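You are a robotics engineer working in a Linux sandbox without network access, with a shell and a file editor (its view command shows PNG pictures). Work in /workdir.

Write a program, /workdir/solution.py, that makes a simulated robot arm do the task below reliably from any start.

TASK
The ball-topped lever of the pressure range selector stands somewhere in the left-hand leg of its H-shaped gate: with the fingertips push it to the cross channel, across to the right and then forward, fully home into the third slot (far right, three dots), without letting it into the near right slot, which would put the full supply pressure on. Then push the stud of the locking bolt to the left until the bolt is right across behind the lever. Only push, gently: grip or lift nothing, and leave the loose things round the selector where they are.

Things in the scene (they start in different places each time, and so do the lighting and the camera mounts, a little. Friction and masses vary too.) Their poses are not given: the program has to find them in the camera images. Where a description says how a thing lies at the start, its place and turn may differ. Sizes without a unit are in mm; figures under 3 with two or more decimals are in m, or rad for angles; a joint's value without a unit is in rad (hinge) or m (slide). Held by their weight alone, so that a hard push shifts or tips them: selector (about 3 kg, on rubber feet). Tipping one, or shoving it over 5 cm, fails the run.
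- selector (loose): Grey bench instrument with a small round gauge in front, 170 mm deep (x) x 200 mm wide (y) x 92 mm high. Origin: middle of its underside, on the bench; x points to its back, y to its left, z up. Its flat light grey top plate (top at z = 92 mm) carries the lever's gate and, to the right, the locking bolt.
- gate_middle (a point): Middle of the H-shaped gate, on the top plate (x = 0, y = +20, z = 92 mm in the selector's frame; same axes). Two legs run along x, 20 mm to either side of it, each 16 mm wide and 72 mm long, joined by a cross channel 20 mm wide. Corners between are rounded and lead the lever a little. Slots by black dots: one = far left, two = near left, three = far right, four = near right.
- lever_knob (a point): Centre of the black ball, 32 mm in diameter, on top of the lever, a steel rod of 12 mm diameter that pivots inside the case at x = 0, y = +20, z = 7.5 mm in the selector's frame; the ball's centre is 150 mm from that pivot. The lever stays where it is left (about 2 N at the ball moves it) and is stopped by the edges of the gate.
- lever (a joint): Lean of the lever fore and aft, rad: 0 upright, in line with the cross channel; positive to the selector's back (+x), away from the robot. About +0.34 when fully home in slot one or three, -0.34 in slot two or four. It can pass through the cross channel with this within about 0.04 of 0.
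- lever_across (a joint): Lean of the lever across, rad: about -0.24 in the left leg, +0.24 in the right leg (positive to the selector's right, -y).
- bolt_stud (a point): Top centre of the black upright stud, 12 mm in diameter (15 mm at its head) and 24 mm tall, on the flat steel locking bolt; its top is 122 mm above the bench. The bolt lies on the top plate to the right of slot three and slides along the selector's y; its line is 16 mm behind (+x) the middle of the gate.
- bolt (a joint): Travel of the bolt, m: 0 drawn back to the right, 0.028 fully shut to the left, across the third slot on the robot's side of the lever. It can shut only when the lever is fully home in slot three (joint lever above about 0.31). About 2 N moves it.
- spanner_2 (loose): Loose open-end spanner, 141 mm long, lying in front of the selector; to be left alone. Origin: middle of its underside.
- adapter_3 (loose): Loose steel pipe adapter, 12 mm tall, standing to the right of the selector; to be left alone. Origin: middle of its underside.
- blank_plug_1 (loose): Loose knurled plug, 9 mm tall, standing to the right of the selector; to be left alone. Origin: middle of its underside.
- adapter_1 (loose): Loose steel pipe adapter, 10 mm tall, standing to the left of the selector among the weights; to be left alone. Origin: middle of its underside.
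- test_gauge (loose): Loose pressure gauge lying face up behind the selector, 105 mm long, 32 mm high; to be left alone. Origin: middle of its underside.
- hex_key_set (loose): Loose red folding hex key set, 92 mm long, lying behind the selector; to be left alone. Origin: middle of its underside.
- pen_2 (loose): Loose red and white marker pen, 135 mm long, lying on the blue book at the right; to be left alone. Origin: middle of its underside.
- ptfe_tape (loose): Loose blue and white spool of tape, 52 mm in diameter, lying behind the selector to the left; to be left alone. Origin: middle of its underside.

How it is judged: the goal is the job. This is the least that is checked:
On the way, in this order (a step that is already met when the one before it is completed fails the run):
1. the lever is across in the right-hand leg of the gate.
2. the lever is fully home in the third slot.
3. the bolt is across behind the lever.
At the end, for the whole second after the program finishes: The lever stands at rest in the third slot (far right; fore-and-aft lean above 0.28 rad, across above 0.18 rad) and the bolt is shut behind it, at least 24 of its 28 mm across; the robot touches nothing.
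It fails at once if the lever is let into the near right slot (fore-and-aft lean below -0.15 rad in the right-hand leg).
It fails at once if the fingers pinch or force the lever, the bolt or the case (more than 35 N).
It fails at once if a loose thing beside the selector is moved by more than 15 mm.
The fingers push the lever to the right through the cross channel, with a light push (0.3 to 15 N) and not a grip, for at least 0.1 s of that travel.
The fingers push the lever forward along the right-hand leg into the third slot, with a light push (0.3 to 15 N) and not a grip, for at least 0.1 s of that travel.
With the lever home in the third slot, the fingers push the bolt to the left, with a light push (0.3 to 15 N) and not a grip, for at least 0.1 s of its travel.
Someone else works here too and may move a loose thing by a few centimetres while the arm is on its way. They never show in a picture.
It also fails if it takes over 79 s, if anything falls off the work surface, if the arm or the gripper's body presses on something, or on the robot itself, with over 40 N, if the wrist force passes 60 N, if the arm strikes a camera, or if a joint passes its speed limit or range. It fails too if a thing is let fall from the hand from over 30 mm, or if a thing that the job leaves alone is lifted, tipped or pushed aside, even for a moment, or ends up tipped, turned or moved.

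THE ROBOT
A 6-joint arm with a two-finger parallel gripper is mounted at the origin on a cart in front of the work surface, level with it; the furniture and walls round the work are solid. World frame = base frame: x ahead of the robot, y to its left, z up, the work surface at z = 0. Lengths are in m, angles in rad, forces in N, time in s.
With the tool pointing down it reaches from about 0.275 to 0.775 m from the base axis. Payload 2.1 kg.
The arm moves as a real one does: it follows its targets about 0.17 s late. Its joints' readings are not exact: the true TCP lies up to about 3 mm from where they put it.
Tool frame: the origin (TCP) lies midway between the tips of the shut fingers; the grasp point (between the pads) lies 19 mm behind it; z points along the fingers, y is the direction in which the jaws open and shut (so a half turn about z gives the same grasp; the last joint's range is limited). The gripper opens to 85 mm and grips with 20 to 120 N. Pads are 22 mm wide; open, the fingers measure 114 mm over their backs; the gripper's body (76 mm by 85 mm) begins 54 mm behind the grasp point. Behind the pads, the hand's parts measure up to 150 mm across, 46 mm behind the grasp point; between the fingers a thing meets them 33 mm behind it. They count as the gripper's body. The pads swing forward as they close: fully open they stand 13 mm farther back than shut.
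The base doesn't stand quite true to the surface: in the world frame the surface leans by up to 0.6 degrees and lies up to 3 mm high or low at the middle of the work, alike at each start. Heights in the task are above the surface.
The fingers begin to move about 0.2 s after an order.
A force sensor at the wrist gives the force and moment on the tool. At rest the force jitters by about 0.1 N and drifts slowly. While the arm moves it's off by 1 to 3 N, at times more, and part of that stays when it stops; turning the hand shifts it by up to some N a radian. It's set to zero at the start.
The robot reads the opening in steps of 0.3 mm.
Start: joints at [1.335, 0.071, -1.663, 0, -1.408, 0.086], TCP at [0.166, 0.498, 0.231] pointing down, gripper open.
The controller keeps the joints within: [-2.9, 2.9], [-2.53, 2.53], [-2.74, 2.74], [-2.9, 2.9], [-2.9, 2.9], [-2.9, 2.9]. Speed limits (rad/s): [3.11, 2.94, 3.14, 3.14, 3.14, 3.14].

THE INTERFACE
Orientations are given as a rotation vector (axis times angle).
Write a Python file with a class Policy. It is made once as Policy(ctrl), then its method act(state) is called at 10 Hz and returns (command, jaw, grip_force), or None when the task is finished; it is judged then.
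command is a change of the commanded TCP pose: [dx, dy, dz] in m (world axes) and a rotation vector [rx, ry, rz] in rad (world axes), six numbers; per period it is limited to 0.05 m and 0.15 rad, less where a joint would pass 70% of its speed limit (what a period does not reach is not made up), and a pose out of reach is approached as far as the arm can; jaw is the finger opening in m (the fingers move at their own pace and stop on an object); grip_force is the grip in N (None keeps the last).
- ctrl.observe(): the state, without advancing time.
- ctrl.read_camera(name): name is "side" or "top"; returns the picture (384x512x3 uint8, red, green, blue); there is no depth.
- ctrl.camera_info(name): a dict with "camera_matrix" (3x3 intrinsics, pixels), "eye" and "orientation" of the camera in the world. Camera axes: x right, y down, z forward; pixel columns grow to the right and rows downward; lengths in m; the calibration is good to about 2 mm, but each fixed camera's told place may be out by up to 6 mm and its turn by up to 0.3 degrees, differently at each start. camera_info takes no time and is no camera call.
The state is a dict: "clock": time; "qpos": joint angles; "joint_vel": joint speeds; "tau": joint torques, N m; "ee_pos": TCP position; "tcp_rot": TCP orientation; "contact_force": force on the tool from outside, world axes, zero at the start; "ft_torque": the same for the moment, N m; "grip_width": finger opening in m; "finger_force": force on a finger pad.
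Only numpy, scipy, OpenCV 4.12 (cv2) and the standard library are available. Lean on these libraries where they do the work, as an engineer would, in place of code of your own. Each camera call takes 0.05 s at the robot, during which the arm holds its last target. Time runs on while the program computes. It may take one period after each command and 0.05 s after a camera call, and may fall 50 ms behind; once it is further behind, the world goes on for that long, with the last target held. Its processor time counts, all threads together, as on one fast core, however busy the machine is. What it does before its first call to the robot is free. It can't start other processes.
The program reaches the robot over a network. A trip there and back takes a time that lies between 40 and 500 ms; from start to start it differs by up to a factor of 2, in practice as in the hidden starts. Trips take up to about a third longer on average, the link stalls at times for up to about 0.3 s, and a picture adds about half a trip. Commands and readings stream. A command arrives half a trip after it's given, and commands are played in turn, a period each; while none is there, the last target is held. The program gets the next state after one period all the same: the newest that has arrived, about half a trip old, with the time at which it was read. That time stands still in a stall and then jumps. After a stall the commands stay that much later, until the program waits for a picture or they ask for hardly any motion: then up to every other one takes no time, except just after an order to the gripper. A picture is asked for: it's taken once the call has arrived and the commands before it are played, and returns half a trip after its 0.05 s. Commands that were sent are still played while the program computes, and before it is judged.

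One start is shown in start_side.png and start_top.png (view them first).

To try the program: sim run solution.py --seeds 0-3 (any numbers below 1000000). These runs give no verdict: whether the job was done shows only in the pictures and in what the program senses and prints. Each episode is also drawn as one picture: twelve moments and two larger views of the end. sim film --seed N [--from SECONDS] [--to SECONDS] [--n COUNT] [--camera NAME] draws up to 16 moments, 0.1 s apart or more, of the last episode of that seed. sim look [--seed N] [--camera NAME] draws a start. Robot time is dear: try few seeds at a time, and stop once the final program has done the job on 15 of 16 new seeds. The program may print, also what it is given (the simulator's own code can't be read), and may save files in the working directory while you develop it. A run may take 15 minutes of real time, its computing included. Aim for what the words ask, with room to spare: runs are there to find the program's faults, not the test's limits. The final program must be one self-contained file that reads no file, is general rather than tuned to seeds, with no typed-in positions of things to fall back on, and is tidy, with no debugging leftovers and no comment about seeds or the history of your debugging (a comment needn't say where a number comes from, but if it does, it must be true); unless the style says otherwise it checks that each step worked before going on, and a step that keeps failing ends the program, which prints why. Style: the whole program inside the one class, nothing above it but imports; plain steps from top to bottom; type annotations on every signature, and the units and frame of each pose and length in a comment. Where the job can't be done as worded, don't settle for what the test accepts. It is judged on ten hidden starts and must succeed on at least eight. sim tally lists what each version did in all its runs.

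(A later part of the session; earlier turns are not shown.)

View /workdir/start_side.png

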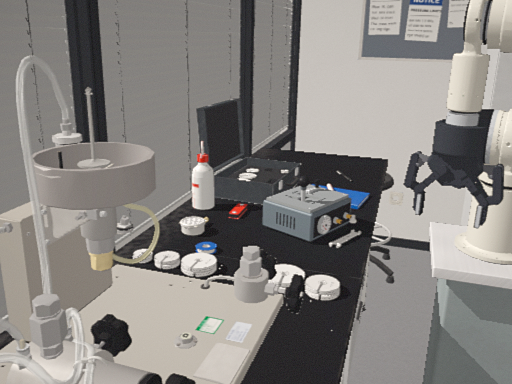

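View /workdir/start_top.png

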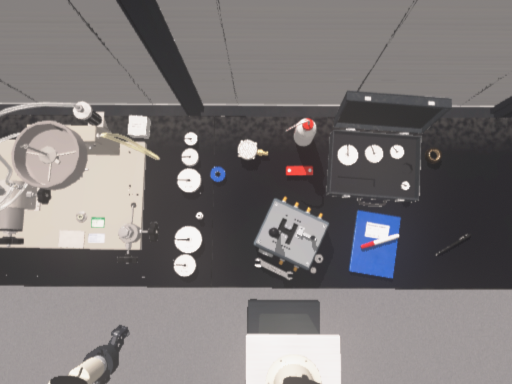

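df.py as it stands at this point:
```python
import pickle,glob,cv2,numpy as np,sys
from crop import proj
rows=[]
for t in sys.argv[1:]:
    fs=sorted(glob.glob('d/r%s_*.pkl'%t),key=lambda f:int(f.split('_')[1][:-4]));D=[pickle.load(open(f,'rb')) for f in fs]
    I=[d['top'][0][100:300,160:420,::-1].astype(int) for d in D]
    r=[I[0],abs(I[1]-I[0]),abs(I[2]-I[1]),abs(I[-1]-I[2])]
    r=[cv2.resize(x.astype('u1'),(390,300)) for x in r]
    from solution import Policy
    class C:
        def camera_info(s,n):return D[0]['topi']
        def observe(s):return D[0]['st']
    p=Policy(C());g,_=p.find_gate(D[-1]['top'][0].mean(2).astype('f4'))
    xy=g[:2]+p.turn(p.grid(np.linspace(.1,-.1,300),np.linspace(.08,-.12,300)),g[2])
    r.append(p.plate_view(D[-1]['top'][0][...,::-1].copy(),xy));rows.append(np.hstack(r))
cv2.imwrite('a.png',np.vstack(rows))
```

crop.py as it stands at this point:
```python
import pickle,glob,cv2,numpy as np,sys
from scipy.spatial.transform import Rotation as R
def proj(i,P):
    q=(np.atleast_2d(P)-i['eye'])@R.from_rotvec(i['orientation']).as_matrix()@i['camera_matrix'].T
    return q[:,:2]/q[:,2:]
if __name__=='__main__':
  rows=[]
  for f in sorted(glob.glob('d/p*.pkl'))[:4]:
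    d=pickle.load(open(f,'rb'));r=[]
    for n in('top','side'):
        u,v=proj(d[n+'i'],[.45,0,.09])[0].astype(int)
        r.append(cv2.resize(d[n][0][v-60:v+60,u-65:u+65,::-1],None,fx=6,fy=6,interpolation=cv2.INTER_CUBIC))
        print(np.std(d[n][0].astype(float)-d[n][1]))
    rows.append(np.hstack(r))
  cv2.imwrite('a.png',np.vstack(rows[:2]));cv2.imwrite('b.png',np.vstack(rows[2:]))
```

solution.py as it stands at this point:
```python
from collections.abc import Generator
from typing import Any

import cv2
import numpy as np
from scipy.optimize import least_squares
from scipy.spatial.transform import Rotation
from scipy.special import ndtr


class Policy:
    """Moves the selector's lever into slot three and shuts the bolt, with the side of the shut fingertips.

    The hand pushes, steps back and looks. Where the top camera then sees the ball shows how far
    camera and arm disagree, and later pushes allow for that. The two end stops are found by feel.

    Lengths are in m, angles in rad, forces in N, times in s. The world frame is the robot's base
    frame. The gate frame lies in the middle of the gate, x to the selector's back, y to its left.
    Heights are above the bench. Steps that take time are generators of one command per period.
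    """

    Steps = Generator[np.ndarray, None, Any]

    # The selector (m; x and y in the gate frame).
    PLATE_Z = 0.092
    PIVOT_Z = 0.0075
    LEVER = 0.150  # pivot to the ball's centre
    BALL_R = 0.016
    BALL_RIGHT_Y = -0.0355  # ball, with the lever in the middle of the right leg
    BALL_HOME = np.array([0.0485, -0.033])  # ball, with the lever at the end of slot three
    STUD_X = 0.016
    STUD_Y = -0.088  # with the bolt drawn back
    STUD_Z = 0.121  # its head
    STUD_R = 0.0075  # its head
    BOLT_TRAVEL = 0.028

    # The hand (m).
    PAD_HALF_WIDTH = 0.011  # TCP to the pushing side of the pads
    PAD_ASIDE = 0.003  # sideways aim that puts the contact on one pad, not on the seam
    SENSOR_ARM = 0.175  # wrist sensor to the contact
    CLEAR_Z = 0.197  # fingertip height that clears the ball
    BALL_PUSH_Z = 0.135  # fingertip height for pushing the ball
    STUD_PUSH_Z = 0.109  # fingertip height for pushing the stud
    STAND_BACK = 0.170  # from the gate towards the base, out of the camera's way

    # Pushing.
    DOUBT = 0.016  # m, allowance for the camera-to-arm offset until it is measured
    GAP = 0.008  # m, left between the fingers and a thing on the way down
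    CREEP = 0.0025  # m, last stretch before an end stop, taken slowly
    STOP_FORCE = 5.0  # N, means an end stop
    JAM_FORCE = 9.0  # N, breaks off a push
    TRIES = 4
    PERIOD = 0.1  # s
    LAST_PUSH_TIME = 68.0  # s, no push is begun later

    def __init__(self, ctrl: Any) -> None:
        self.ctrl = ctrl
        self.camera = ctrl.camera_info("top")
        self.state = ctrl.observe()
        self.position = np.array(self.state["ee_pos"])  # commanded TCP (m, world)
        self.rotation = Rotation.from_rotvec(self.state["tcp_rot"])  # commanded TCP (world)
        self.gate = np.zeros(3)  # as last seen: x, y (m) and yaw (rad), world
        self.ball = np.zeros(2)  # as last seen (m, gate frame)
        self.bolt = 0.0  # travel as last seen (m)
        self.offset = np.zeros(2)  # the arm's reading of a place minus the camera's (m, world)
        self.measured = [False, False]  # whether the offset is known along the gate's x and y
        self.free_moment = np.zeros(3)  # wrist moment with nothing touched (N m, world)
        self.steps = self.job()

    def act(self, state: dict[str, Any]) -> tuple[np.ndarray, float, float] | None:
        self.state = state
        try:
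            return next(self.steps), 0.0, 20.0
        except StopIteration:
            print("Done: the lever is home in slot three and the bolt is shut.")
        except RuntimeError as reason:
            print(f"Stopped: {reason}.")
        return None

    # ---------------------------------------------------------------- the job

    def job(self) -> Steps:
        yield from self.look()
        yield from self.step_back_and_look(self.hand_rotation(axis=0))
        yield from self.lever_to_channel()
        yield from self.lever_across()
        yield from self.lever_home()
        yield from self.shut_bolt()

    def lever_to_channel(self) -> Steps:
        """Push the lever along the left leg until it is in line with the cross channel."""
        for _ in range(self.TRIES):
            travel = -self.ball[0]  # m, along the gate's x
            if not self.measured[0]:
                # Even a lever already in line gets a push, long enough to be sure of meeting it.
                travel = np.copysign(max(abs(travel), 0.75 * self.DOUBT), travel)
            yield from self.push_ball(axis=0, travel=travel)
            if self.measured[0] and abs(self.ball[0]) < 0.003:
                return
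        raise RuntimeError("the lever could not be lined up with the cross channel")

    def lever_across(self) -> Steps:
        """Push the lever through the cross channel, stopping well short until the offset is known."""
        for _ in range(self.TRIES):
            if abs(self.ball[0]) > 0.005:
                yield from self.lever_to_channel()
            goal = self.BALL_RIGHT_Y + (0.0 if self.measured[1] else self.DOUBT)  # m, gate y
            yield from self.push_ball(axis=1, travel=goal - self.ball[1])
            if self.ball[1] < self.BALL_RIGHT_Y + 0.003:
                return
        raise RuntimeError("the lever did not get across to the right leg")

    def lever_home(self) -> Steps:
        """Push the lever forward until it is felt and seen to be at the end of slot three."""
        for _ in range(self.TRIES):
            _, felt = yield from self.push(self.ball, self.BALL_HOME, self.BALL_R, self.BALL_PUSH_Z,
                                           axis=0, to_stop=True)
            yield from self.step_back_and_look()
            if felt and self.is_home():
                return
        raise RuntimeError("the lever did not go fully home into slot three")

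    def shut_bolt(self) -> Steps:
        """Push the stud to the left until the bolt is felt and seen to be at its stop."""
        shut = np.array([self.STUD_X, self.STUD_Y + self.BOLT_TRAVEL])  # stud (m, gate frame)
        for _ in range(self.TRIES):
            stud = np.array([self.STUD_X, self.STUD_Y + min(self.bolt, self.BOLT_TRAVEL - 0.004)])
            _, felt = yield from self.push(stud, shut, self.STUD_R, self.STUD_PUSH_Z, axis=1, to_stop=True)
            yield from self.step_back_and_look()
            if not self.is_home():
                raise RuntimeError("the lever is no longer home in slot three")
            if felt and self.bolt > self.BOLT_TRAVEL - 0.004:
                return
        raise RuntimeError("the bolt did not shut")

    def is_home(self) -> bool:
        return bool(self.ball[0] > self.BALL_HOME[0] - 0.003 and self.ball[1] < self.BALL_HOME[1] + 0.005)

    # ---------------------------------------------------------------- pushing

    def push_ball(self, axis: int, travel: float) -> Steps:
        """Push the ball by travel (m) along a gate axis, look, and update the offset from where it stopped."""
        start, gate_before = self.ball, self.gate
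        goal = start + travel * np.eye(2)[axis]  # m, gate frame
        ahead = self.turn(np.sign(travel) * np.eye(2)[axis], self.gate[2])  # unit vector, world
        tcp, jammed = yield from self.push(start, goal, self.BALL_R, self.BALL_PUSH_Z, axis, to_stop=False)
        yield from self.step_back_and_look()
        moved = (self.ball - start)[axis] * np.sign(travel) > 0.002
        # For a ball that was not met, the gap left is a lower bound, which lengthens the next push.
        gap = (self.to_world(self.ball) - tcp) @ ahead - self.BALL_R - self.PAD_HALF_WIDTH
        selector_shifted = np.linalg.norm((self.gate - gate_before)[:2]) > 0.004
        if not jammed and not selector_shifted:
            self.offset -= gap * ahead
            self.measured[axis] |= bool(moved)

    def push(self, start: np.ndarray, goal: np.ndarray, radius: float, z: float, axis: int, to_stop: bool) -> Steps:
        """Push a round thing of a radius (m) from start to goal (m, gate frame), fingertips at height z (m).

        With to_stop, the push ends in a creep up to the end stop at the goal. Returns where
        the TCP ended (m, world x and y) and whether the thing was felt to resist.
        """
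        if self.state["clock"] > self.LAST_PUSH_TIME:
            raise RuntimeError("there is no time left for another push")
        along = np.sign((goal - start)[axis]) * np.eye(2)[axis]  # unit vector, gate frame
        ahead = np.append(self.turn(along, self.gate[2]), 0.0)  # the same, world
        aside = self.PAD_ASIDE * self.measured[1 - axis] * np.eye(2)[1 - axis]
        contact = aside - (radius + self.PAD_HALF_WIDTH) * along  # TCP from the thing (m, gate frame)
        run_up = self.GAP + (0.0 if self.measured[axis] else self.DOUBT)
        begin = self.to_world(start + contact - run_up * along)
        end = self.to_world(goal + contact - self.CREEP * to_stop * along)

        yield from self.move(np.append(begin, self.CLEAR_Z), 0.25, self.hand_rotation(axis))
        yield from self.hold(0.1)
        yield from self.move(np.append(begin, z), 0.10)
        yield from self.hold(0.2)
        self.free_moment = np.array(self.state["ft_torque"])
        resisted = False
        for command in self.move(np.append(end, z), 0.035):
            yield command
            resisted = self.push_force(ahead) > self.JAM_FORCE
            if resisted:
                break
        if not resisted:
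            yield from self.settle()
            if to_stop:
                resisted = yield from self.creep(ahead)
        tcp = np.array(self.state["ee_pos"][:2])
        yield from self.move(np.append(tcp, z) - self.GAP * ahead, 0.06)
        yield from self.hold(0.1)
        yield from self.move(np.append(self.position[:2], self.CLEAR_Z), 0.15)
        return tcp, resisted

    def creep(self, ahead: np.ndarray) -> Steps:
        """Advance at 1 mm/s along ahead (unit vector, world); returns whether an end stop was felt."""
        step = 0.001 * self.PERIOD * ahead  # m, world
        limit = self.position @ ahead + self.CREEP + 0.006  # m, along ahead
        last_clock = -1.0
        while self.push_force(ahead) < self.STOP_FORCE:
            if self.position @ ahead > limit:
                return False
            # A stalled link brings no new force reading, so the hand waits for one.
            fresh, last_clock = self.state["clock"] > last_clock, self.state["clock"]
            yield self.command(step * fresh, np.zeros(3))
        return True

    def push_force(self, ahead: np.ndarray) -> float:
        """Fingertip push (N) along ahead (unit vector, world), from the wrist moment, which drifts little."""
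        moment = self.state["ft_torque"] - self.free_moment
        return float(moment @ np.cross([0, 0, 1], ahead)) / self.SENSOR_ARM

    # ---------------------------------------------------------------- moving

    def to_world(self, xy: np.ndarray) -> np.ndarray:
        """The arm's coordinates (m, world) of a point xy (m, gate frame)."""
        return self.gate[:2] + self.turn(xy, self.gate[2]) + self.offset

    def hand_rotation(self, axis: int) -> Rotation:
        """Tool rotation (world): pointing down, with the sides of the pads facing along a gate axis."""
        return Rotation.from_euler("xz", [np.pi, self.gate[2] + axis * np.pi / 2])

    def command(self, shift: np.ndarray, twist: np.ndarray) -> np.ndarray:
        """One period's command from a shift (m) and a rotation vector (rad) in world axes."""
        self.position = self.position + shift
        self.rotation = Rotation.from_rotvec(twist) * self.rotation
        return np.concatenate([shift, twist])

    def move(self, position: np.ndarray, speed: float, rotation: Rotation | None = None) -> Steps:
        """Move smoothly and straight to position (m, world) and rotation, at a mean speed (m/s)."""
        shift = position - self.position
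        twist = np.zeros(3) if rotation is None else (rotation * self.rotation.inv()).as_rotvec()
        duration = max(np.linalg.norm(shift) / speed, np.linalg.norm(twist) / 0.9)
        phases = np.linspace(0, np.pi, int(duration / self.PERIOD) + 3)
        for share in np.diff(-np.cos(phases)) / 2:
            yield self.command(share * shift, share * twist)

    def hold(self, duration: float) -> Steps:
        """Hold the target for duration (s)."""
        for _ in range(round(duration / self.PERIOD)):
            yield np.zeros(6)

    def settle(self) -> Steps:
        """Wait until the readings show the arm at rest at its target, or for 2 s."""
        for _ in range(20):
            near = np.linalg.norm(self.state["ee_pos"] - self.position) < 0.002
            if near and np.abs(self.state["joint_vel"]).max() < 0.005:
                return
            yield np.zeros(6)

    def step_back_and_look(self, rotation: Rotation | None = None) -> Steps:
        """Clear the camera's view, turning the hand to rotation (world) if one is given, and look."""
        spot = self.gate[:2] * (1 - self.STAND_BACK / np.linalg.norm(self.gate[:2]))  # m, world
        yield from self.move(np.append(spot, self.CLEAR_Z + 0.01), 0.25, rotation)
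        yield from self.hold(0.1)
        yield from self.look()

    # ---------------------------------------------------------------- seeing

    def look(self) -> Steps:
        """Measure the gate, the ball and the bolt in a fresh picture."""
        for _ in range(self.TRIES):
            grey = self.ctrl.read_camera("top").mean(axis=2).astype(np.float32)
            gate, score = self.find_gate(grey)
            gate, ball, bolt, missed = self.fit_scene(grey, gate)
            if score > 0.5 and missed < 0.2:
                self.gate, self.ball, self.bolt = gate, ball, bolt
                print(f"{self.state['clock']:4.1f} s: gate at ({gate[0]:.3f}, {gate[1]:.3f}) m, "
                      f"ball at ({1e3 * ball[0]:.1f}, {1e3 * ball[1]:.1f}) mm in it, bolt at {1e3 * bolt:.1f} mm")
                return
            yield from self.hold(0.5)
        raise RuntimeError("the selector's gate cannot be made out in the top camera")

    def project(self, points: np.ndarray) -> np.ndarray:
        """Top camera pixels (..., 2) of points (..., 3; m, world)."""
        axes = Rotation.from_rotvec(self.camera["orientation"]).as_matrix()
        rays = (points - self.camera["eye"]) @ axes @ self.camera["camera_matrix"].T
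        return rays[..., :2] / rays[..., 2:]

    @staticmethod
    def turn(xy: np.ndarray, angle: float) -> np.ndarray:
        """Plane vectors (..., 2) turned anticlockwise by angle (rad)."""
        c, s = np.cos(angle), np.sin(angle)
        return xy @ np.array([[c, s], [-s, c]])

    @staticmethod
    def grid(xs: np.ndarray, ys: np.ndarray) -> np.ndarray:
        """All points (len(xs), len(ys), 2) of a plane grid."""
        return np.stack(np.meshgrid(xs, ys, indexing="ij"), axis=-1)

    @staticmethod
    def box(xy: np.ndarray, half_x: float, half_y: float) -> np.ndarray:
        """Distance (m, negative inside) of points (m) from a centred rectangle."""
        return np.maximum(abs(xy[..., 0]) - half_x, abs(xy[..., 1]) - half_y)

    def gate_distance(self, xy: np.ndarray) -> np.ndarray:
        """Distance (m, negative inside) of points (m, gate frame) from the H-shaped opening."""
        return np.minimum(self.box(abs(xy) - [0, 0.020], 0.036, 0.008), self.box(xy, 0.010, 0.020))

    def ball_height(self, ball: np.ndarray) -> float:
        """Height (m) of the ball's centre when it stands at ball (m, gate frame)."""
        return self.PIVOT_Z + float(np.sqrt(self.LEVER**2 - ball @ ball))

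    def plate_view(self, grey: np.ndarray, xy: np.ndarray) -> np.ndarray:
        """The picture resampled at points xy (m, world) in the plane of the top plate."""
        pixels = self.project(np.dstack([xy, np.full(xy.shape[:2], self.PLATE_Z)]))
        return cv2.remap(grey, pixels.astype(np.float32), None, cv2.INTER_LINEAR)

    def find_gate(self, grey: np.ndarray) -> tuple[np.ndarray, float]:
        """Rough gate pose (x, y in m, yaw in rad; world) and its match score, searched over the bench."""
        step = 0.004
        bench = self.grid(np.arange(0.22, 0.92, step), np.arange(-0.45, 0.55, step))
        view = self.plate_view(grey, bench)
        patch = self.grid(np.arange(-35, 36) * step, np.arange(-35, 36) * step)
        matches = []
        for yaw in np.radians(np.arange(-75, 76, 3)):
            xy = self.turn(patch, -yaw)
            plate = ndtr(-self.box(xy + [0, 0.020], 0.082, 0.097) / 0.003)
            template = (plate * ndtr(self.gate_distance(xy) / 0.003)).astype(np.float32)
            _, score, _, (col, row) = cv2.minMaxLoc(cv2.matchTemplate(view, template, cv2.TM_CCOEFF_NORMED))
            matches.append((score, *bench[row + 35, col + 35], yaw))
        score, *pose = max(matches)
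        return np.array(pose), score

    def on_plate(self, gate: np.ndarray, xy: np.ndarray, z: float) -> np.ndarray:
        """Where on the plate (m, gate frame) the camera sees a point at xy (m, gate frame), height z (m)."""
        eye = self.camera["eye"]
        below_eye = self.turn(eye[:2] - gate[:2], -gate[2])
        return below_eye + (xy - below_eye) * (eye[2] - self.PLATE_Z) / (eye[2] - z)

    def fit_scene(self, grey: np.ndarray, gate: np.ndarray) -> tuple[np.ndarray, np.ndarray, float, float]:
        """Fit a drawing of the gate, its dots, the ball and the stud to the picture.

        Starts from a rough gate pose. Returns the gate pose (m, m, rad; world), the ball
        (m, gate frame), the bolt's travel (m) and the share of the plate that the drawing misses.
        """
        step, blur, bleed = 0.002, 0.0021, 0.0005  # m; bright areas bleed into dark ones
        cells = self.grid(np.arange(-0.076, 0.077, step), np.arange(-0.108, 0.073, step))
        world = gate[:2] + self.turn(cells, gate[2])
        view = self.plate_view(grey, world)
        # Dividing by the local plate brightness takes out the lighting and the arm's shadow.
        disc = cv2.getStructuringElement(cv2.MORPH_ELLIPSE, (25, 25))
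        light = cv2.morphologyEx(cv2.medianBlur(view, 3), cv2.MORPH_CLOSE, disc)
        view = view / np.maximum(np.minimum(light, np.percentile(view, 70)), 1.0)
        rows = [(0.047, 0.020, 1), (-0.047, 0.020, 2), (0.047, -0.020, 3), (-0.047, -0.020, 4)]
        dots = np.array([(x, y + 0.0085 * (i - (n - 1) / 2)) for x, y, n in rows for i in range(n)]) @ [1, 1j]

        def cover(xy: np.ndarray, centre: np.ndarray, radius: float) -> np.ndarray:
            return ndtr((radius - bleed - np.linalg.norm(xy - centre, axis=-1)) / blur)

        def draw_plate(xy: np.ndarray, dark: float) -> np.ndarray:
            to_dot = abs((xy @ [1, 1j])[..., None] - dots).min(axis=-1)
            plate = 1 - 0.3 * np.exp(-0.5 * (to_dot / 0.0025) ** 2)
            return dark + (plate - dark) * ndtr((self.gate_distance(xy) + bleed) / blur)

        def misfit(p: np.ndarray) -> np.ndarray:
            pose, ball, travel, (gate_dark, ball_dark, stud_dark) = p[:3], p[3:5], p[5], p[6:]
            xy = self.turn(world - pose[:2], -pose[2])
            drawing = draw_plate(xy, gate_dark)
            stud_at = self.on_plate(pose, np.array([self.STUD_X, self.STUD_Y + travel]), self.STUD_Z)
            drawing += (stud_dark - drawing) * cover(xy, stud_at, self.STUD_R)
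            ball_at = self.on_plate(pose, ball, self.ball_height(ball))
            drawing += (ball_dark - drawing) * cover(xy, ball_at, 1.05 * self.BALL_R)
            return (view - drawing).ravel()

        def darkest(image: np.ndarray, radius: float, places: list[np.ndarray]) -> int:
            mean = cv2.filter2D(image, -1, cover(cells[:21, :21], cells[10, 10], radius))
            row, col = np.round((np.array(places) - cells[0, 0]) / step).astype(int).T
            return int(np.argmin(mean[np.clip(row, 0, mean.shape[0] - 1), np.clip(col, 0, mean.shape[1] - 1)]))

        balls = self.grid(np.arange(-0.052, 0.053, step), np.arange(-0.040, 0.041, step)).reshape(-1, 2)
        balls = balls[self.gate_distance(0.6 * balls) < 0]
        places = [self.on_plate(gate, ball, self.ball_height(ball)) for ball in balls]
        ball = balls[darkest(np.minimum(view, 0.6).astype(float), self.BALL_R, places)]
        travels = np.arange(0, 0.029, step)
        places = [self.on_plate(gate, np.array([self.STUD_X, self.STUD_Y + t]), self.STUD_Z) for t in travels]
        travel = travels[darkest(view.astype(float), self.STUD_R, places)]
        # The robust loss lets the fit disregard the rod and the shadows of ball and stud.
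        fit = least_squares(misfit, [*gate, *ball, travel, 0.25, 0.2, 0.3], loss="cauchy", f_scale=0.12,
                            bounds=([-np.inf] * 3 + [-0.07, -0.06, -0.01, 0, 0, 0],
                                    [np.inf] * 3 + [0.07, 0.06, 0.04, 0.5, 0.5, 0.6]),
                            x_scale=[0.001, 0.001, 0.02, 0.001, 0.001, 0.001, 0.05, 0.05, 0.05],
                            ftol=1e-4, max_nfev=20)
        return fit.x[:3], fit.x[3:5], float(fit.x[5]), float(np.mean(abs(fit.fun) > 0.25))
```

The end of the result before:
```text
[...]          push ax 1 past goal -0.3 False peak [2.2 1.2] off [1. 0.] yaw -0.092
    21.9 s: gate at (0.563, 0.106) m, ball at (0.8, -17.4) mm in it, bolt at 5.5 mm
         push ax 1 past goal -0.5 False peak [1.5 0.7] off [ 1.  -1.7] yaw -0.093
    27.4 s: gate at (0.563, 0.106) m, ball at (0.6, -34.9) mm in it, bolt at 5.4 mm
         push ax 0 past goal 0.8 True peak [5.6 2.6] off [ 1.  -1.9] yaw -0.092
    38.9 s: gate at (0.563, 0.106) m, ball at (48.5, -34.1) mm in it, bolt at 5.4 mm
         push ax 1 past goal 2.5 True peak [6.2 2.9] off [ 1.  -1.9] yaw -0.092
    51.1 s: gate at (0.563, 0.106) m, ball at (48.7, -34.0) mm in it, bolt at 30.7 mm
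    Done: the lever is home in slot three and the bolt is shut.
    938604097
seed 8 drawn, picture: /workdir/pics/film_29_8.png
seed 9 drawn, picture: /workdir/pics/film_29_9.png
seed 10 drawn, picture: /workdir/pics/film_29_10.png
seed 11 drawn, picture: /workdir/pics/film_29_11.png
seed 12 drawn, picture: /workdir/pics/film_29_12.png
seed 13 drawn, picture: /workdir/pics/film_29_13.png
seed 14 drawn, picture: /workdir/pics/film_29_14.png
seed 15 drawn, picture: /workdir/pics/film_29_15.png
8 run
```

```bash
cd /workdir; python df.py 872578019 872549089 872546239 926813202 931463245 934525253 938604097; python -c "
import cv2;a=cv2.imread('a.png');cv2.imwrite('a.png',cv2.resize(a,None,fx=.75,fy=.75,interpolation=cv2.INTER_AREA))"; sim tally
```

View /workdir/a.png

```text
version 1, probe.py: 16 runs, on seeds 0-15; peak wrist force 0 N, highest fall 0 mm, largest shift of a thing to be left alone 0 mm
version 2, exp.py: 1 runs, on seeds 0; peak wrist force 42 N, highest fall 0 mm, largest shift of a thing to be left alone 0 mm
version 3, exp2.py: 1 runs, on seeds 0; peak wrist force 1 N, highest fall 0 mm, largest shift of a thing to be left alone 0 mm
version 4, dev.py: 3 runs, on seeds 0-2; peak wrist force 6 N, highest fall 0 mm, largest shift of a thing to be left alone 0 mm
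version 5, dev.py: 8 runs, on seeds 8-15; peak wrist force 7 N, highest fall 0 mm, largest shift of a thing to be left alone 0 mm
The program as it stands hasn't run.
```

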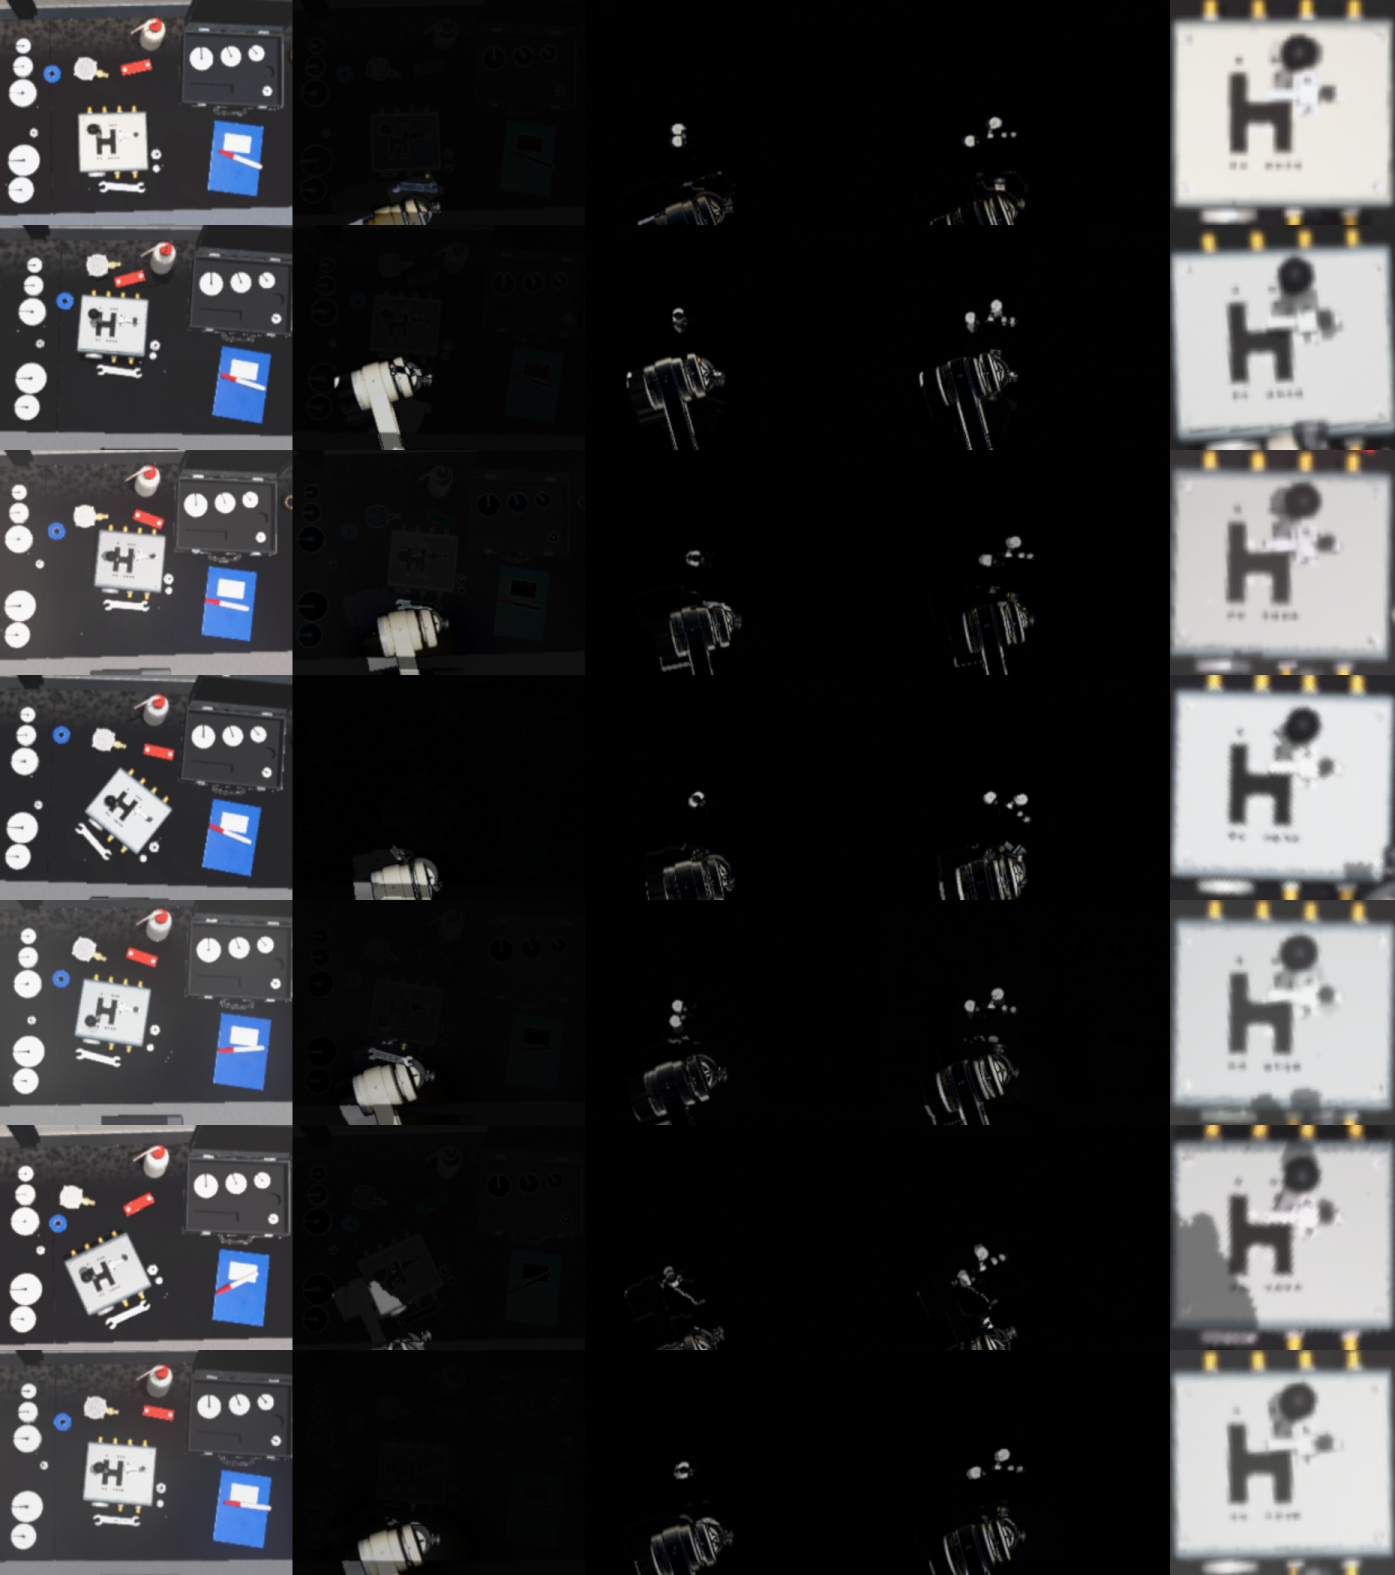

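```bash
cd /workdir; python - <<'E'
import pickle,cv2,numpy as np,glob
from crop import proj
o=[]
for f in sorted(glob.glob('d/r934525253_*'))[::2]+['d/r934525253_7.pkl']:
    d=pickle.load(open(f,'rb'));u,v=proj(d['topi'],[.5,.125,.092])[0].astype(int)
    o.append(cv2.resize(d['top'][0][v-38:v+38,u-38:u+38,::-1],None,fx=7,fy=7,interpolation=cv2.INTER_NEAREST))
cv2.imwrite('a.png',np.hstack([o[0],o[2],o[-1]]))
E
```

View /workdir/a.png

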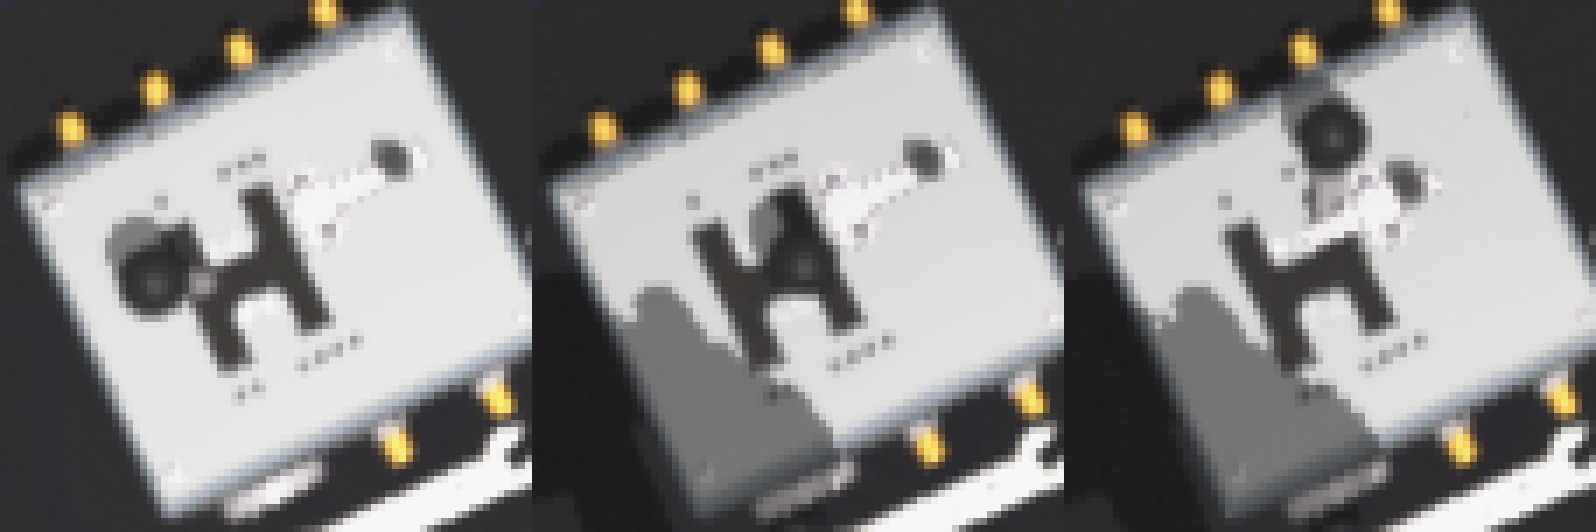

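```bash
cd /workdir; python - <<'E'
s=open('solution.py').read()
def r(a,b):
    global s
    assert a in s,a
    s=s.replace(a,b)
r("STUD_Y = -0.088","STUD_Y = -0.087")
r("""        shut = np.array([self.STUD_X, self.STUD_Y + self.BOLT_TRAVEL])  # stud (m, gate frame)
""","""        drawn = np.array([self.STUD_X, self.STUD_Y])  # stud (m, gate frame)
        shut = drawn + [0.0, self.BOLT_TRAVEL]  # stud (m, gate frame)
""")
r("            stud = np.array([self.STUD_X, self.STUD_Y + min(self.bolt, self.BOLT_TRAVEL - 0.004)])\n","")
r("self.push(stud, shut","self.push(drawn, shut")
r("self.BOLT_TRAVEL - 0.004:","self.BOLT_TRAVEL - 0.003:")
r("STAND_BACK = 0.170  # from the gate towards the base, out of the camera's way","STAND_BACK = 0.220  # from the gate towards the base, out of the camera's way\n    NEAREST = 0.300  # from the base axis")
r("        spot = self.gate[:2] * (1 - self.STAND_BACK / np.linalg.norm(self.gate[:2]))  # m, world\n","        reach = np.linalg.norm(self.gate[:2])  # m\n        spot = self.gate[:2] / reach * max(reach - self.STAND_BACK, self.NEAREST)  # m, world\n")
r("self.CLEAR_Z + 0.01), 0.25","self.CLEAR_Z + 0.01), 0.28")
r("self.CLEAR_Z), 0.25","self.CLEAR_Z), 0.28")
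open('solution.py','w').write(s)
E
cat > st.py <<'E'
import pickle,glob,cv2,numpy as np
cv2.setNumThreads(1)
from solution import Policy
rng=np.random.default_rng(0);E=[]
for f in sorted(glob.glob('d/r*.pkl'))+sorted(glob.glob('d/p*.pkl')):
    d=pickle.load(open(f,'rb'))
    class C:
        def camera_info(s,n):return d['topi']
        def observe(s):return d['st']
    p=Policy(C());g=d['top'][0].mean(2).astype('f4')
    q,s0=p.find_gate(g);q0,b0,t0,m0=p.fit_scene(g,q)
    for k in range(2):
        u,v=p.project(np.r_[q0[:2],.092]);V,U=np.mgrid[:384,:512];a=rng.uniform(-1.2,1.2)
        m=((V-v)*np.cos(a)+(U-u)*np.sin(a)>rng.uniform(-30,15))
        h=(g*(1-.47*cv2.GaussianBlur(m.astype('f4'),(0,0),.6))).astype('f4')
        q,s=p.find_gate(h);q,b,t,m=p.fit_scene(h,q)
        e=[s,m,*abs(q-q0)*1e3,*abs(b-b0)*1e3,abs(t-t0)*1e3];E.append(e)
        if s<.55 or m>.15 or max(e[2:4]+e[5:])>2:print(f,np.round(e,2),(b0*1e3).round())
print(len(E));print(np.percentile(E,[0,50,95,100],axis=0).round(2))
E
OMP_NUM_THREADS=1 python -c "import numpy as np;np.set_printoptions(suppress=True);exec(open('st.py').read())"
```

```text
d/r787490600_4.pkl [0.73 0.32 0.02 0.06 0.   0.01 0.06 0.07] [  3. -33.]
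d/r787490600_4.pkl [0.79 0.27 0.12 0.09 0.1  0.06 0.05 0.3 ] [  3. -33.]
d/r787490600_5.pkl [ 0.78  0.14  0.01  0.01  0.59  0.06  0.05 30.2 ] [ 49. -34.]
d/r787490600_5.pkl [0.76 0.18 0.64 0.24 2.86 0.31 0.14 0.23] [ 49. -34.]
d/r787490600_6.pkl [ 0.75  0.27  0.03  0.05  0.01 48.84 42.24  0.05] [ 49. -34.]
d/r787490832_0.pkl [0.73 0.21 0.01 0.05 1.49 0.08 0.03 0.09] [-19.  35.]
d/r787490832_1.pkl [0.75 0.2  0.06 0.01 0.13 0.03 0.02 0.02] [-19.  35.]
d/r787490832_2.pkl [0.75 0.15 0.   0.04 0.55 1.12 2.27 0.06] [-5. 35.]
d/r787490832_3.pkl [0.75 0.2  0.01 0.02 0.48 0.01 0.01 0.04] [ 0. 35.]
d/r787490832_3.pkl [0.75 0.2  0.01 0.03 1.21 0.05 0.02 0.07] [ 0. 35.]
d/r787490832_4.pkl [ 0.81  0.05  0.14  0.13  1.93 11.37  9.26  0.1 ] [  1. -13.]
d/r787490832_6.pkl [0.77 0.1  0.   0.   0.16 2.28 1.   0.  ] [ 48. -34.]
d/r787490929_3.pkl [0.71 0.27 0.1  0.08 0.95 0.02 0.3  0.16] [ 0. 33.]
d/r787490929_4.pkl [0.71 0.25 0.03 0.19 4.21 0.53 0.67 0.28] [ -2. -23.]
d/r787490929_5.pkl [0.68 0.23 0.04 0.16 2.38 0.11 0.16 0.24] [ -1. -34.]
d/r787490929_5.pkl [ 0.76  0.04  0.12  0.2   2.23  5.51 48.3   0.16] [ -1. -34.]
d/r872546239_0.pkl [ 0.74  0.06  0.13  0.26  2.22  2.73 52.45  0.22] [ 1. 38.]
d/r872546239_0.pkl [   0.66    0.36  154.24  296.29 1435.41   71.07   97.99   15.63] [ 1. 38.]
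d/r872546239_1.pkl [   0.65    0.36  153.89  295.54 1424.49   71.08   98.11   15.58] [ 1. 38.]
d/r872546239_2.pkl [   0.65    0.36  153.85  295.42 1422.75   60.06   98.71   15.55] [-10.  39.]
d/r872546239_3.pkl [   0.65    0.35  155.08  292.45 1384.74   69.58   98.63   15.54] [-0. 39.]
d/r872546239_4.pkl [   0.65    0.36  153.99  295.49 1423.95   69.32   42.37   15.55] [ -1. -18.]
d/r872546239_5.pkl [   0.65    0.36  153.81  295.45 1421.73   68.94   25.07   15.51] [ -1. -35.]
d/r872546239_5.pkl [   0.65    0.36  153.81  295.45 1421.73   68.94   25.07   15.51] [ -1. -35.]
d/r872546239_6.pkl [   0.65    0.36  153.85  295.33 1423.6   119.2    25.6    15.71] [ 49. -34.]
d/r872546239_6.pkl [   0.65    0.36  153.85  295.33 1423.6   119.2    25.6    15.71] [ 49. -34.]
d/r872546239_7.pkl [   0.64    0.26  145.06  300.91 1514.97   87.2    14.94   39.61] [ 49. -35.]
d/r872546239_7.pkl [   0.65    0.36  153.83  295.47 1423.12  119.25   25.42   39.6 ] [ 49. -35.]
d/r872549089_0.pkl [0.75 0.17 0.04 0.   1.62 0.02 0.03 0.19] [18. 33.]
d/r872549089_1.pkl [0.72 0.23 0.02 0.01 1.88 0.04 0.05 3.42] [18. 33.]
d/r872549089_1.pkl [0.73 0.29 0.18 0.09 3.89 0.05 1.17 0.12] [18. 33.]
d/r872549089_2.pkl [ 0.69  0.29  0.11  0.06  2.49 15.29 49.03  0.09] [ 8. 33.]
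d/r872549089_2.pkl [0.72 0.29 0.07 0.03 0.88 0.09 0.01 0.57] [ 8. 33.]
d/r872549089_3.pkl [ 0.7   0.34  0.34  0.15  0.73  2.92 47.58  0.2 ] [-0. 33.]
d/r872549089_3.pkl [0.69 0.18 0.02 0.04 0.3  1.19 2.92 0.04] [-0. 33.]
d/r872549089_4.pkl [0.72 0.04 0.27 0.09 0.08 3.37 0.17 0.05] [  1. -18.]
d/r872549089_6.pkl [ 0.72  0.33  0.02  0.01  0.19 55.72 19.03  2.29] [ 48. -34.]
d/r872578019_1.pkl [0.83 0.26 0.07 0.05 1.48 0.62 0.41 0.16] [33. 35.]
d/r872578019_2.pkl [ 0.88  0.04  0.08  0.08  0.65  3.59 48.48  0.07] [ 1. 35.]
d/r872578019_3.pkl [0.83 0.25 0.03 0.04 0.2  0.03 0.06 0.04] [  1. -24.]
d/r926813202_1.pkl [ 0.8   0.32  0.27  0.    1.34 12.14 49.42  0.26] [-15.  35.]
d/r926813202_2.pkl [ 0.73  0.31  0.17  0.04  2.48  0.18 48.57  0.25] [-3. 35.]
d/r926813202_3.pkl [0.74 0.27 0.09 0.36 3.81 0.17 0.61 0.46] [ -3. -15.]
d/r926813202_5.pkl [0.8  0.28 0.35 0.12 3.35 1.12 0.58 0.48] [ 48. -35.]
d/r926813202_6.pkl [ 0.81  0.28  0.01  0.    0.52 50.2  45.08  0.  ] [ 48. -35.]
d/r931463245_0.pkl [0.74 0.23 0.09 0.05 1.12 0.14 0.02 0.13] [-38.  34.]
d/r931463245_1.pkl [0.75 0.24 0.03 0.17 2.38 1.01 1.36 0.22] [-38.  34.]
d/r931463245_3.pkl [ 0.76  0.26  0.47  0.41  2.16  3.68 50.27  0.5 ] [ 1. 34.]
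d/r931463245_4.pkl [0.75 0.23 0.01 0.14 3.62 0.17 0.12 0.2 ] [  2. -17.]
d/r931463245_5.pkl [ 0.8   0.04  0.22  0.06  0.39  3.91 44.09  0.1 ] [ -0. -35.]
d/r931463245_7.pkl [0.73 0.25 0.04 0.25 6.73 0.02 0.31 0.37] [ 49. -34.]
d/r934525253_1.pkl [ 0.73  0.27  0.12  0.03  2.93  0.01  0.03 15.79] [14. 35.]
d/r934525253_2.pkl [ 0.78  0.27  0.66  0.2  17.08  0.64  0.53  0.79] [ 3. 36.]
d/r934525253_2.pkl [0.74 0.27 0.07 0.18 8.42 0.23 0.21 0.5 ] [ 3. 36.]
d/r934525253_3.pkl [ 0.78  0.06  0.09  0.13  3.49  0.8  49.55  0.17] [ 0. 35.]
d/r934525253_4.pkl [0.74 0.16 0.02 0.02 0.52 0.01 0.02 0.  ] [  1. -13.]
d/r934525253_5.pkl [0.74 0.27 0.06 0.11 4.41 1.35 1.39 0.56] [ -1. -36.]
d/r938604097_0.pkl [0.78 0.16 0.01 0.09 1.96 1.66 3.15 0.14] [ 6. 37.]
d/r938604097_1.pkl [ 0.79  0.23  0.    0.05  1.52  8.89 52.97  0.1 ] [ 6. 37.]
d/r938604097_4.pkl [0.8  0.29 0.09 0.03 1.   0.18 0.01 0.09] [  1. -17.]
d/r938604097_4.pkl [0.83 0.   0.07 0.03 0.52 3.33 0.63 0.09] [  1. -17.]
d/r938604097_5.pkl [ 0.83  0.04  0.01  0.18  5.72  4.69 44.95  0.34] [  1. -35.]
d/r938604097_6.pkl [0.78 0.29 0.25 0.47 1.5  0.02 0.21 0.6 ] [ 49. -34.]
d/p1799224334700.pkl [ 0.73  0.29  0.13  0.02  0.33  0.12  0.03 28.72] [-36.  34.]
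d/p1799224334751.pkl [0.73 0.24 0.04 0.1  2.99 0.32 0.02 0.17] [-19.  35.]
d/p1799224334833.pkl [ 0.85  0.05  0.01  0.02  2.21  2.69 46.9   0.04] [ 9. 34.]
d/p1799224334969.pkl [ 0.71  0.28  0.1   0.11  3.44 33.57 44.32  0.16] [28. 33.]
d/p1799224420726.pkl [0.77 0.21 0.03 0.01 0.41 3.65 1.04 0.01] [42. 34.]
d/p1799224421327.pkl [0.77 0.23 0.01 0.28 3.59 1.19 0.83 0.36] [-19.  33.]
d/p1799224426321.pkl [   0.66    0.36  154.24  296.29 1435.41   71.07   97.99   15.63] [ 1. 38.]
d/p1799224427102.pkl [ 0.76  0.08  0.24  0.06  2.03 30.75 46.76  0.06] [-31.  33.]
d/p1799224427102.pkl [0.76 0.26 0.12 0.13 7.63 0.09 0.27 0.09] [-31.  33.]
d/p1799224432400.pkl [ 0.8   0.28  0.6   0.51 23.   12.34 50.02  1.03] [14. 35.]
d/p1799224432400.pkl [0.78 0.18 0.09 0.06 5.48 0.09 0.09 0.91] [14. 35.]
d/p1799224432879.pkl [0.78 0.28 0.08 0.01 0.32 0.06 0.08 0.02] [ 6. 37.]
186
[[   0.64    0.      0.      0.      0.      0.      0.      0.  ]
 [   0.78    0.06    0.04    0.03    0.89    0.08    0.08    0.06]
 [   0.85    0.36  153.81  295.33 1421.73   68.94   49.52   15.57]
 [   0.92    0.36  155.08  300.91 1514.97  119.25   98.71   39.61]]
```

```bash
cd /workdir; python - <<'E'
s=open('solution.py').read()
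def r(a,b):
    global s
    assert a in s,a
    s=s.replace(a,b)
r("        view = self.plate_view(grey, bench)\n","        view = np.log(np.maximum(self.plate_view(grey, bench), 30.0))  # the logarithm plays down shadows\n")
r("""        view = self.plate_view(grey, world)
""","""        raw = self.plate_view(grey, world)
        raw /= max(np.percentile(raw, 90), 1.0)
""")
r("cv2.medianBlur(view, 3)","cv2.medianBlur(raw, 3)")
r("view = view / np.maximum(np.minimum(light, np.percentile(view, 70)), 1.0)","view = np.minimum(raw / np.clip(light, 0.3, 1.0), 1.05)")
r("darkest(np.minimum(view, 0.6).astype(float),","darkest(np.minimum(raw, 0.5).astype(float),")
open('solution.py','w').write(s)
t=open('st.py').read()
t=t.replace("h=(g*(1-.47*cv2.GaussianBlur(m.astype('f4'),(0,0),.6))).astype('f4')","L=np.percentile(g[int(v)-20:int(v)+20,int(u)-20:int(u)+20],65);w=cv2.GaussianBlur(m.astype('f4'),(0,0),.6);h=(g*(1-w)+w*np.minimum(.85*g,rng.uniform(.45,.6)*L)).astype('f4')")
open('st.py','w').write(t)
E
OMP_NUM_THREADS=1 python -c "import numpy as np;np.set_printoptions(suppress=True);exec(open('st.py').read())"
```

```text
d/r787490600_0.pkl [ 0.77  0.04  1.7   1.16  4.77  8.08 49.56  0.62] [ 9. 34.]
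d/r787490600_1.pkl [ 0.82  0.05  1.43  0.25  5.22  5.56 50.33  0.79] [ 9. 34.]
d/r787490600_2.pkl [0.81 0.04 0.88 0.43 3.48 2.56 0.56 0.  ] [  3. -13.]
d/r787490600_2.pkl [ 0.85  0.04  0.16  0.15  0.88  0.72 44.78  0.16] [  3. -13.]
d/r787490600_3.pkl [0.81 0.04 0.78 0.2  9.32 2.55 1.56 0.27] [  3. -20.]
d/r787490832_2.pkl [ 0.74  0.02  0.77  1.49 10.68  1.17  3.08  0.47] [-5. 35.]
d/r787490832_3.pkl [0.74 0.02 1.24 1.5  4.03 1.41 3.01 0.99] [ 0. 35.]
d/r787490929_2.pkl [0.78 0.   0.56 0.26 7.94 1.   2.2  0.24] [ 5. 34.]
d/r787490929_3.pkl [0.8  0.02 0.21 0.24 0.8  0.14 2.21 0.21] [ 0. 34.]
d/r787490929_4.pkl [0.78 0.   0.57 0.   8.56 0.11 2.11 0.01] [ -2. -23.]
d/r787490929_5.pkl [0.72 0.02 0.47 0.81 6.24 1.14 3.55 1.01] [ -1. -34.]
d/r872546239_0.pkl [   0.69    0.19  149.99  296.64 1420.81   71.08   97.99    6.79] [ 1. 38.]
d/r872546239_0.pkl [   0.69    0.18  147.59  296.71 1402.62   71.08   95.97    2.08] [ 1. 38.]
d/r872546239_1.pkl [   0.72    0.19  144.35  298.27 1393.3    69.04   83.84    4.54] [ 1. 38.]
d/r872546239_1.pkl [   0.68    0.19  149.94  296.32 1457.21   71.11   94.11   13.74] [ 1. 38.]
d/r872546239_2.pkl [   0.68    0.17  145.51  302.45 1511.9    58.98   88.82   14.99] [-10.  39.]
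d/r872546239_2.pkl [   0.69    0.2   149.94  297.02 1439.47   60.07   96.91   12.57] [-10.  39.]
d/r872546239_3.pkl [   0.68    0.19  149.81  296.19 1457.83   69.58   94.44   13.58] [-0. 39.]
d/r872546239_3.pkl [ 0.7   0.02  0.91  1.07 12.8   1.18  3.95  0.78] [-0. 39.]
d/r872546239_4.pkl [   0.71    0.2   148.86  297.89 1470.59   69.34   37.71   15.39] [ -1. -18.]
d/r872546239_5.pkl [   0.69    0.19  148.15  296.65 1408.02   68.97   24.7     4.62] [ -1. -35.]
d/r872546239_5.pkl [   0.69    0.19  147.87  296.33 1394.02   68.97   24.61   13.98] [ -1. -35.]
d/r872546239_6.pkl [   0.69    0.19  149.49  297.31 1446.55  119.23   23.33   12.1 ] [ 49. -34.]
d/r872546239_6.pkl [   0.69    0.19  150.36  297.1  1456.87  119.23   22.75   13.93] [ 49. -34.]
d/r872546239_7.pkl [   0.69    0.18  147.82  296.37 1395.13  119.26   24.62   12.23] [ 49. -35.]
d/r872546239_7.pkl [   0.69    0.19  147.81  296.34 1396.59  119.26   23.76   16.29] [ 49. -35.]
d/r872549089_2.pkl [   0.71    0.19  181.48  384.54 1331.56   77.47   92.35    7.9 ] [ 8. 33.]
d/r872549089_2.pkl [ 0.75  0.03  1.26  0.15 20.14  2.55  1.43  0.06] [ 8. 33.]
d/r872549089_4.pkl [   0.72    0.19  178.54  386.97 1443.38   70.89   23.55    2.28] [  1. -18.]
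d/r872549089_4.pkl [   0.71    0.19  182.01  384.36 1338.28   70.89   41.58    8.84] [  1. -18.]
d/r872549089_5.pkl [   0.71    0.2   180.85  381.36 1346.23   69.75   17.07    9.72] [ -0. -35.]
d/r872549089_6.pkl [   0.71    0.19  178.67  386.8  1446.52  118.17    6.39    2.44] [ 48. -34.]
d/r872549089_6.pkl [   0.71    0.19  180.5   385.84 1363.9   118.17   22.31    4.13] [ 48. -34.]
d/r872549089_7.pkl [   0.71    0.19  182.3   383.46 1349.41  118.11   22.53   34.01] [ 48. -34.]
d/r872549089_7.pkl [   0.71    0.2   181.13  381.35 1347.03  118.11   18.07   33.73] [ 48. -34.]
d/r872578019_2.pkl [0.83 0.01 0.27 0.67 7.2  0.58 2.73 0.35] [ 1. 35.]
d/r926813202_1.pkl [ 0.83  0.01  0.58  0.45 11.17  0.3   2.05  0.42] [-15.  35.]
d/r926813202_2.pkl [0.82 0.01 0.67 0.63 3.46 0.23 2.23 0.45] [-3. 35.]
d/r926813202_3.pkl [0.83 0.02 0.85 0.09 7.59 0.73 0.82 2.11] [ -3. -15.]
d/r926813202_4.pkl [0.77 0.02 0.16 0.09 1.51 0.54 2.08 2.41] [ -2. -35.]
d/r931463245_0.pkl [0.81 0.02 0.16 0.02 2.53 2.28 1.36 0.01] [-38.  34.]
d/r931463245_1.pkl [ 0.73  0.03  1.21  2.18 29.12  1.82  4.91  0.53] [-38.  34.]
d/r931463245_1.pkl [ 0.75  0.02  0.69  1.44 28.26  0.9   3.88  0.84] [-38.  34.]
d/r931463245_2.pkl [ 0.77  0.01  0.15  0.89 16.27  0.89  2.57  0.81] [ 4. 34.]
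d/r931463245_3.pkl [ 0.75  0.05  0.93  1.35 24.82  4.97 49.55  2.28] [ 1. 34.]
d/r931463245_4.pkl [0.81 0.   1.17 0.24 1.32 3.8  0.12 0.75] [  2. -17.]
d/r931463245_4.pkl [ 0.79  0.01  0.88  0.35 12.85  2.7   0.95  0.37] [  2. -17.]
d/r931463245_7.pkl [ 0.77  0.03  1.07  0.62 19.13  0.34  0.56  2.28] [ 49. -34.]
d/r931463245_7.pkl [ 0.73  0.07  3.56  1.28 12.77 52.34 43.65  2.58] [ 49. -34.]
d/r934525253_0.pkl [ 0.82  0.01  0.34  0.5  19.63  1.21  2.27  0.8 ] [14. 35.]
d/r934525253_1.pkl [ 0.79  0.01  0.45  0.53 17.89  1.25  2.18  0.5 ] [14. 35.]
d/r934525253_4.pkl [ 0.84  0.03  0.66  0.21 16.86 10.81  1.58  0.87] [  1. -13.]
d/r934525253_4.pkl [0.83 0.04 0.37 0.03 7.77 0.27 0.47 2.01] [  1. -13.]
d/r934525253_5.pkl [0.8  0.01 0.34 0.45 3.47 0.19 2.4  1.13] [ -1. -36.]
d/r938604097_2.pkl [0.82 0.01 0.83 0.65 6.21 0.75 2.46 1.18] [-7. 37.]
d/r938604097_3.pkl [ 0.81  0.02  0.9   1.2  14.12  1.37  3.49  1.59] [-0. 37.]
d/r938604097_5.pkl [ 0.79  0.03  1.61  1.88 12.46  0.99  4.76  1.85] [  1. -35.]
d/r938604097_6.pkl [ 0.84  0.05  1.84  0.16 17.63 52.03 43.81  0.15] [ 49. -34.]
d/r938604097_7.pkl [ 0.78  0.03  1.94  0.22 12.28  2.31  0.8   1.35] [ 49. -34.]
d/r938604097_7.pkl [0.8  0.03 0.31 0.1  7.22 0.56 0.47 2.31] [ 49. -34.]
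d/p1799224334700.pkl [   0.71    0.19   82.71  415.27 1319.46   33.96   91.52    6.06] [-36.  34.]
d/p1799224334751.pkl [ 0.81  0.02  1.56  0.41 30.43  2.53  2.3   0.27] [-19.  35.]
d/p1799224334833.pkl [0.79 0.04 1.6  0.7  2.04 1.52 2.76 0.25] [ 9. 34.]
d/p1799224420300.pkl [ 0.78  0.01  0.22  0.48 19.79  0.59  2.43  1.65] [-39.  36.]
d/p1799224420726.pkl [ 0.79  0.02  1.69  0.29 13.64  2.06  0.25  1.46] [42. 34.]
d/p1799224421327.pkl [ 0.82  0.01  0.92  0.56 19.79  1.17  2.77  0.07] [-19.  33.]
d/p1799224426321.pkl [   0.69    0.19  150.33  297.18 1457.03   71.08   94.93   13.66] [ 1. 38.]
d/p1799224426321.pkl [   0.68    0.2   149.08  296.22 1450.79   71.08   95.5    15.43] [ 1. 38.]
d/p1799224432188.pkl [ 0.81  0.01  1.13  0.32 10.1   0.79  2.56  0.65] [-15.  35.]
d/p1799224432188.pkl [ 0.82  0.01  0.57  0.45 10.71  0.28  2.02  0.42] [-15.  35.]
d/p1799224432400.pkl [ 0.81  0.01  0.18  0.43 16.77  0.91  2.07  0.4 ] [14. 35.]
d/p1799224432864.pkl [ 0.75  0.03  0.62  1.72 26.81  1.2   4.04  0.37] [-38.  34.]
d/p1799224432879.pkl [ 0.82  0.01  0.43  0.6  13.89  0.1   2.27  1.47] [ 6. 37.]
186
[[   0.68    0.      0.      0.      0.06    0.01    0.      0.  ]
 [   0.81    0.02    0.57    0.3     7.66    0.66    1.26    0.37]
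 [   0.86    0.19  150.25  301.41 1442.4    71.1    87.58   13.64]
 [   0.9     0.2   182.3   415.27 1511.9   119.26   97.99   34.01]]
```

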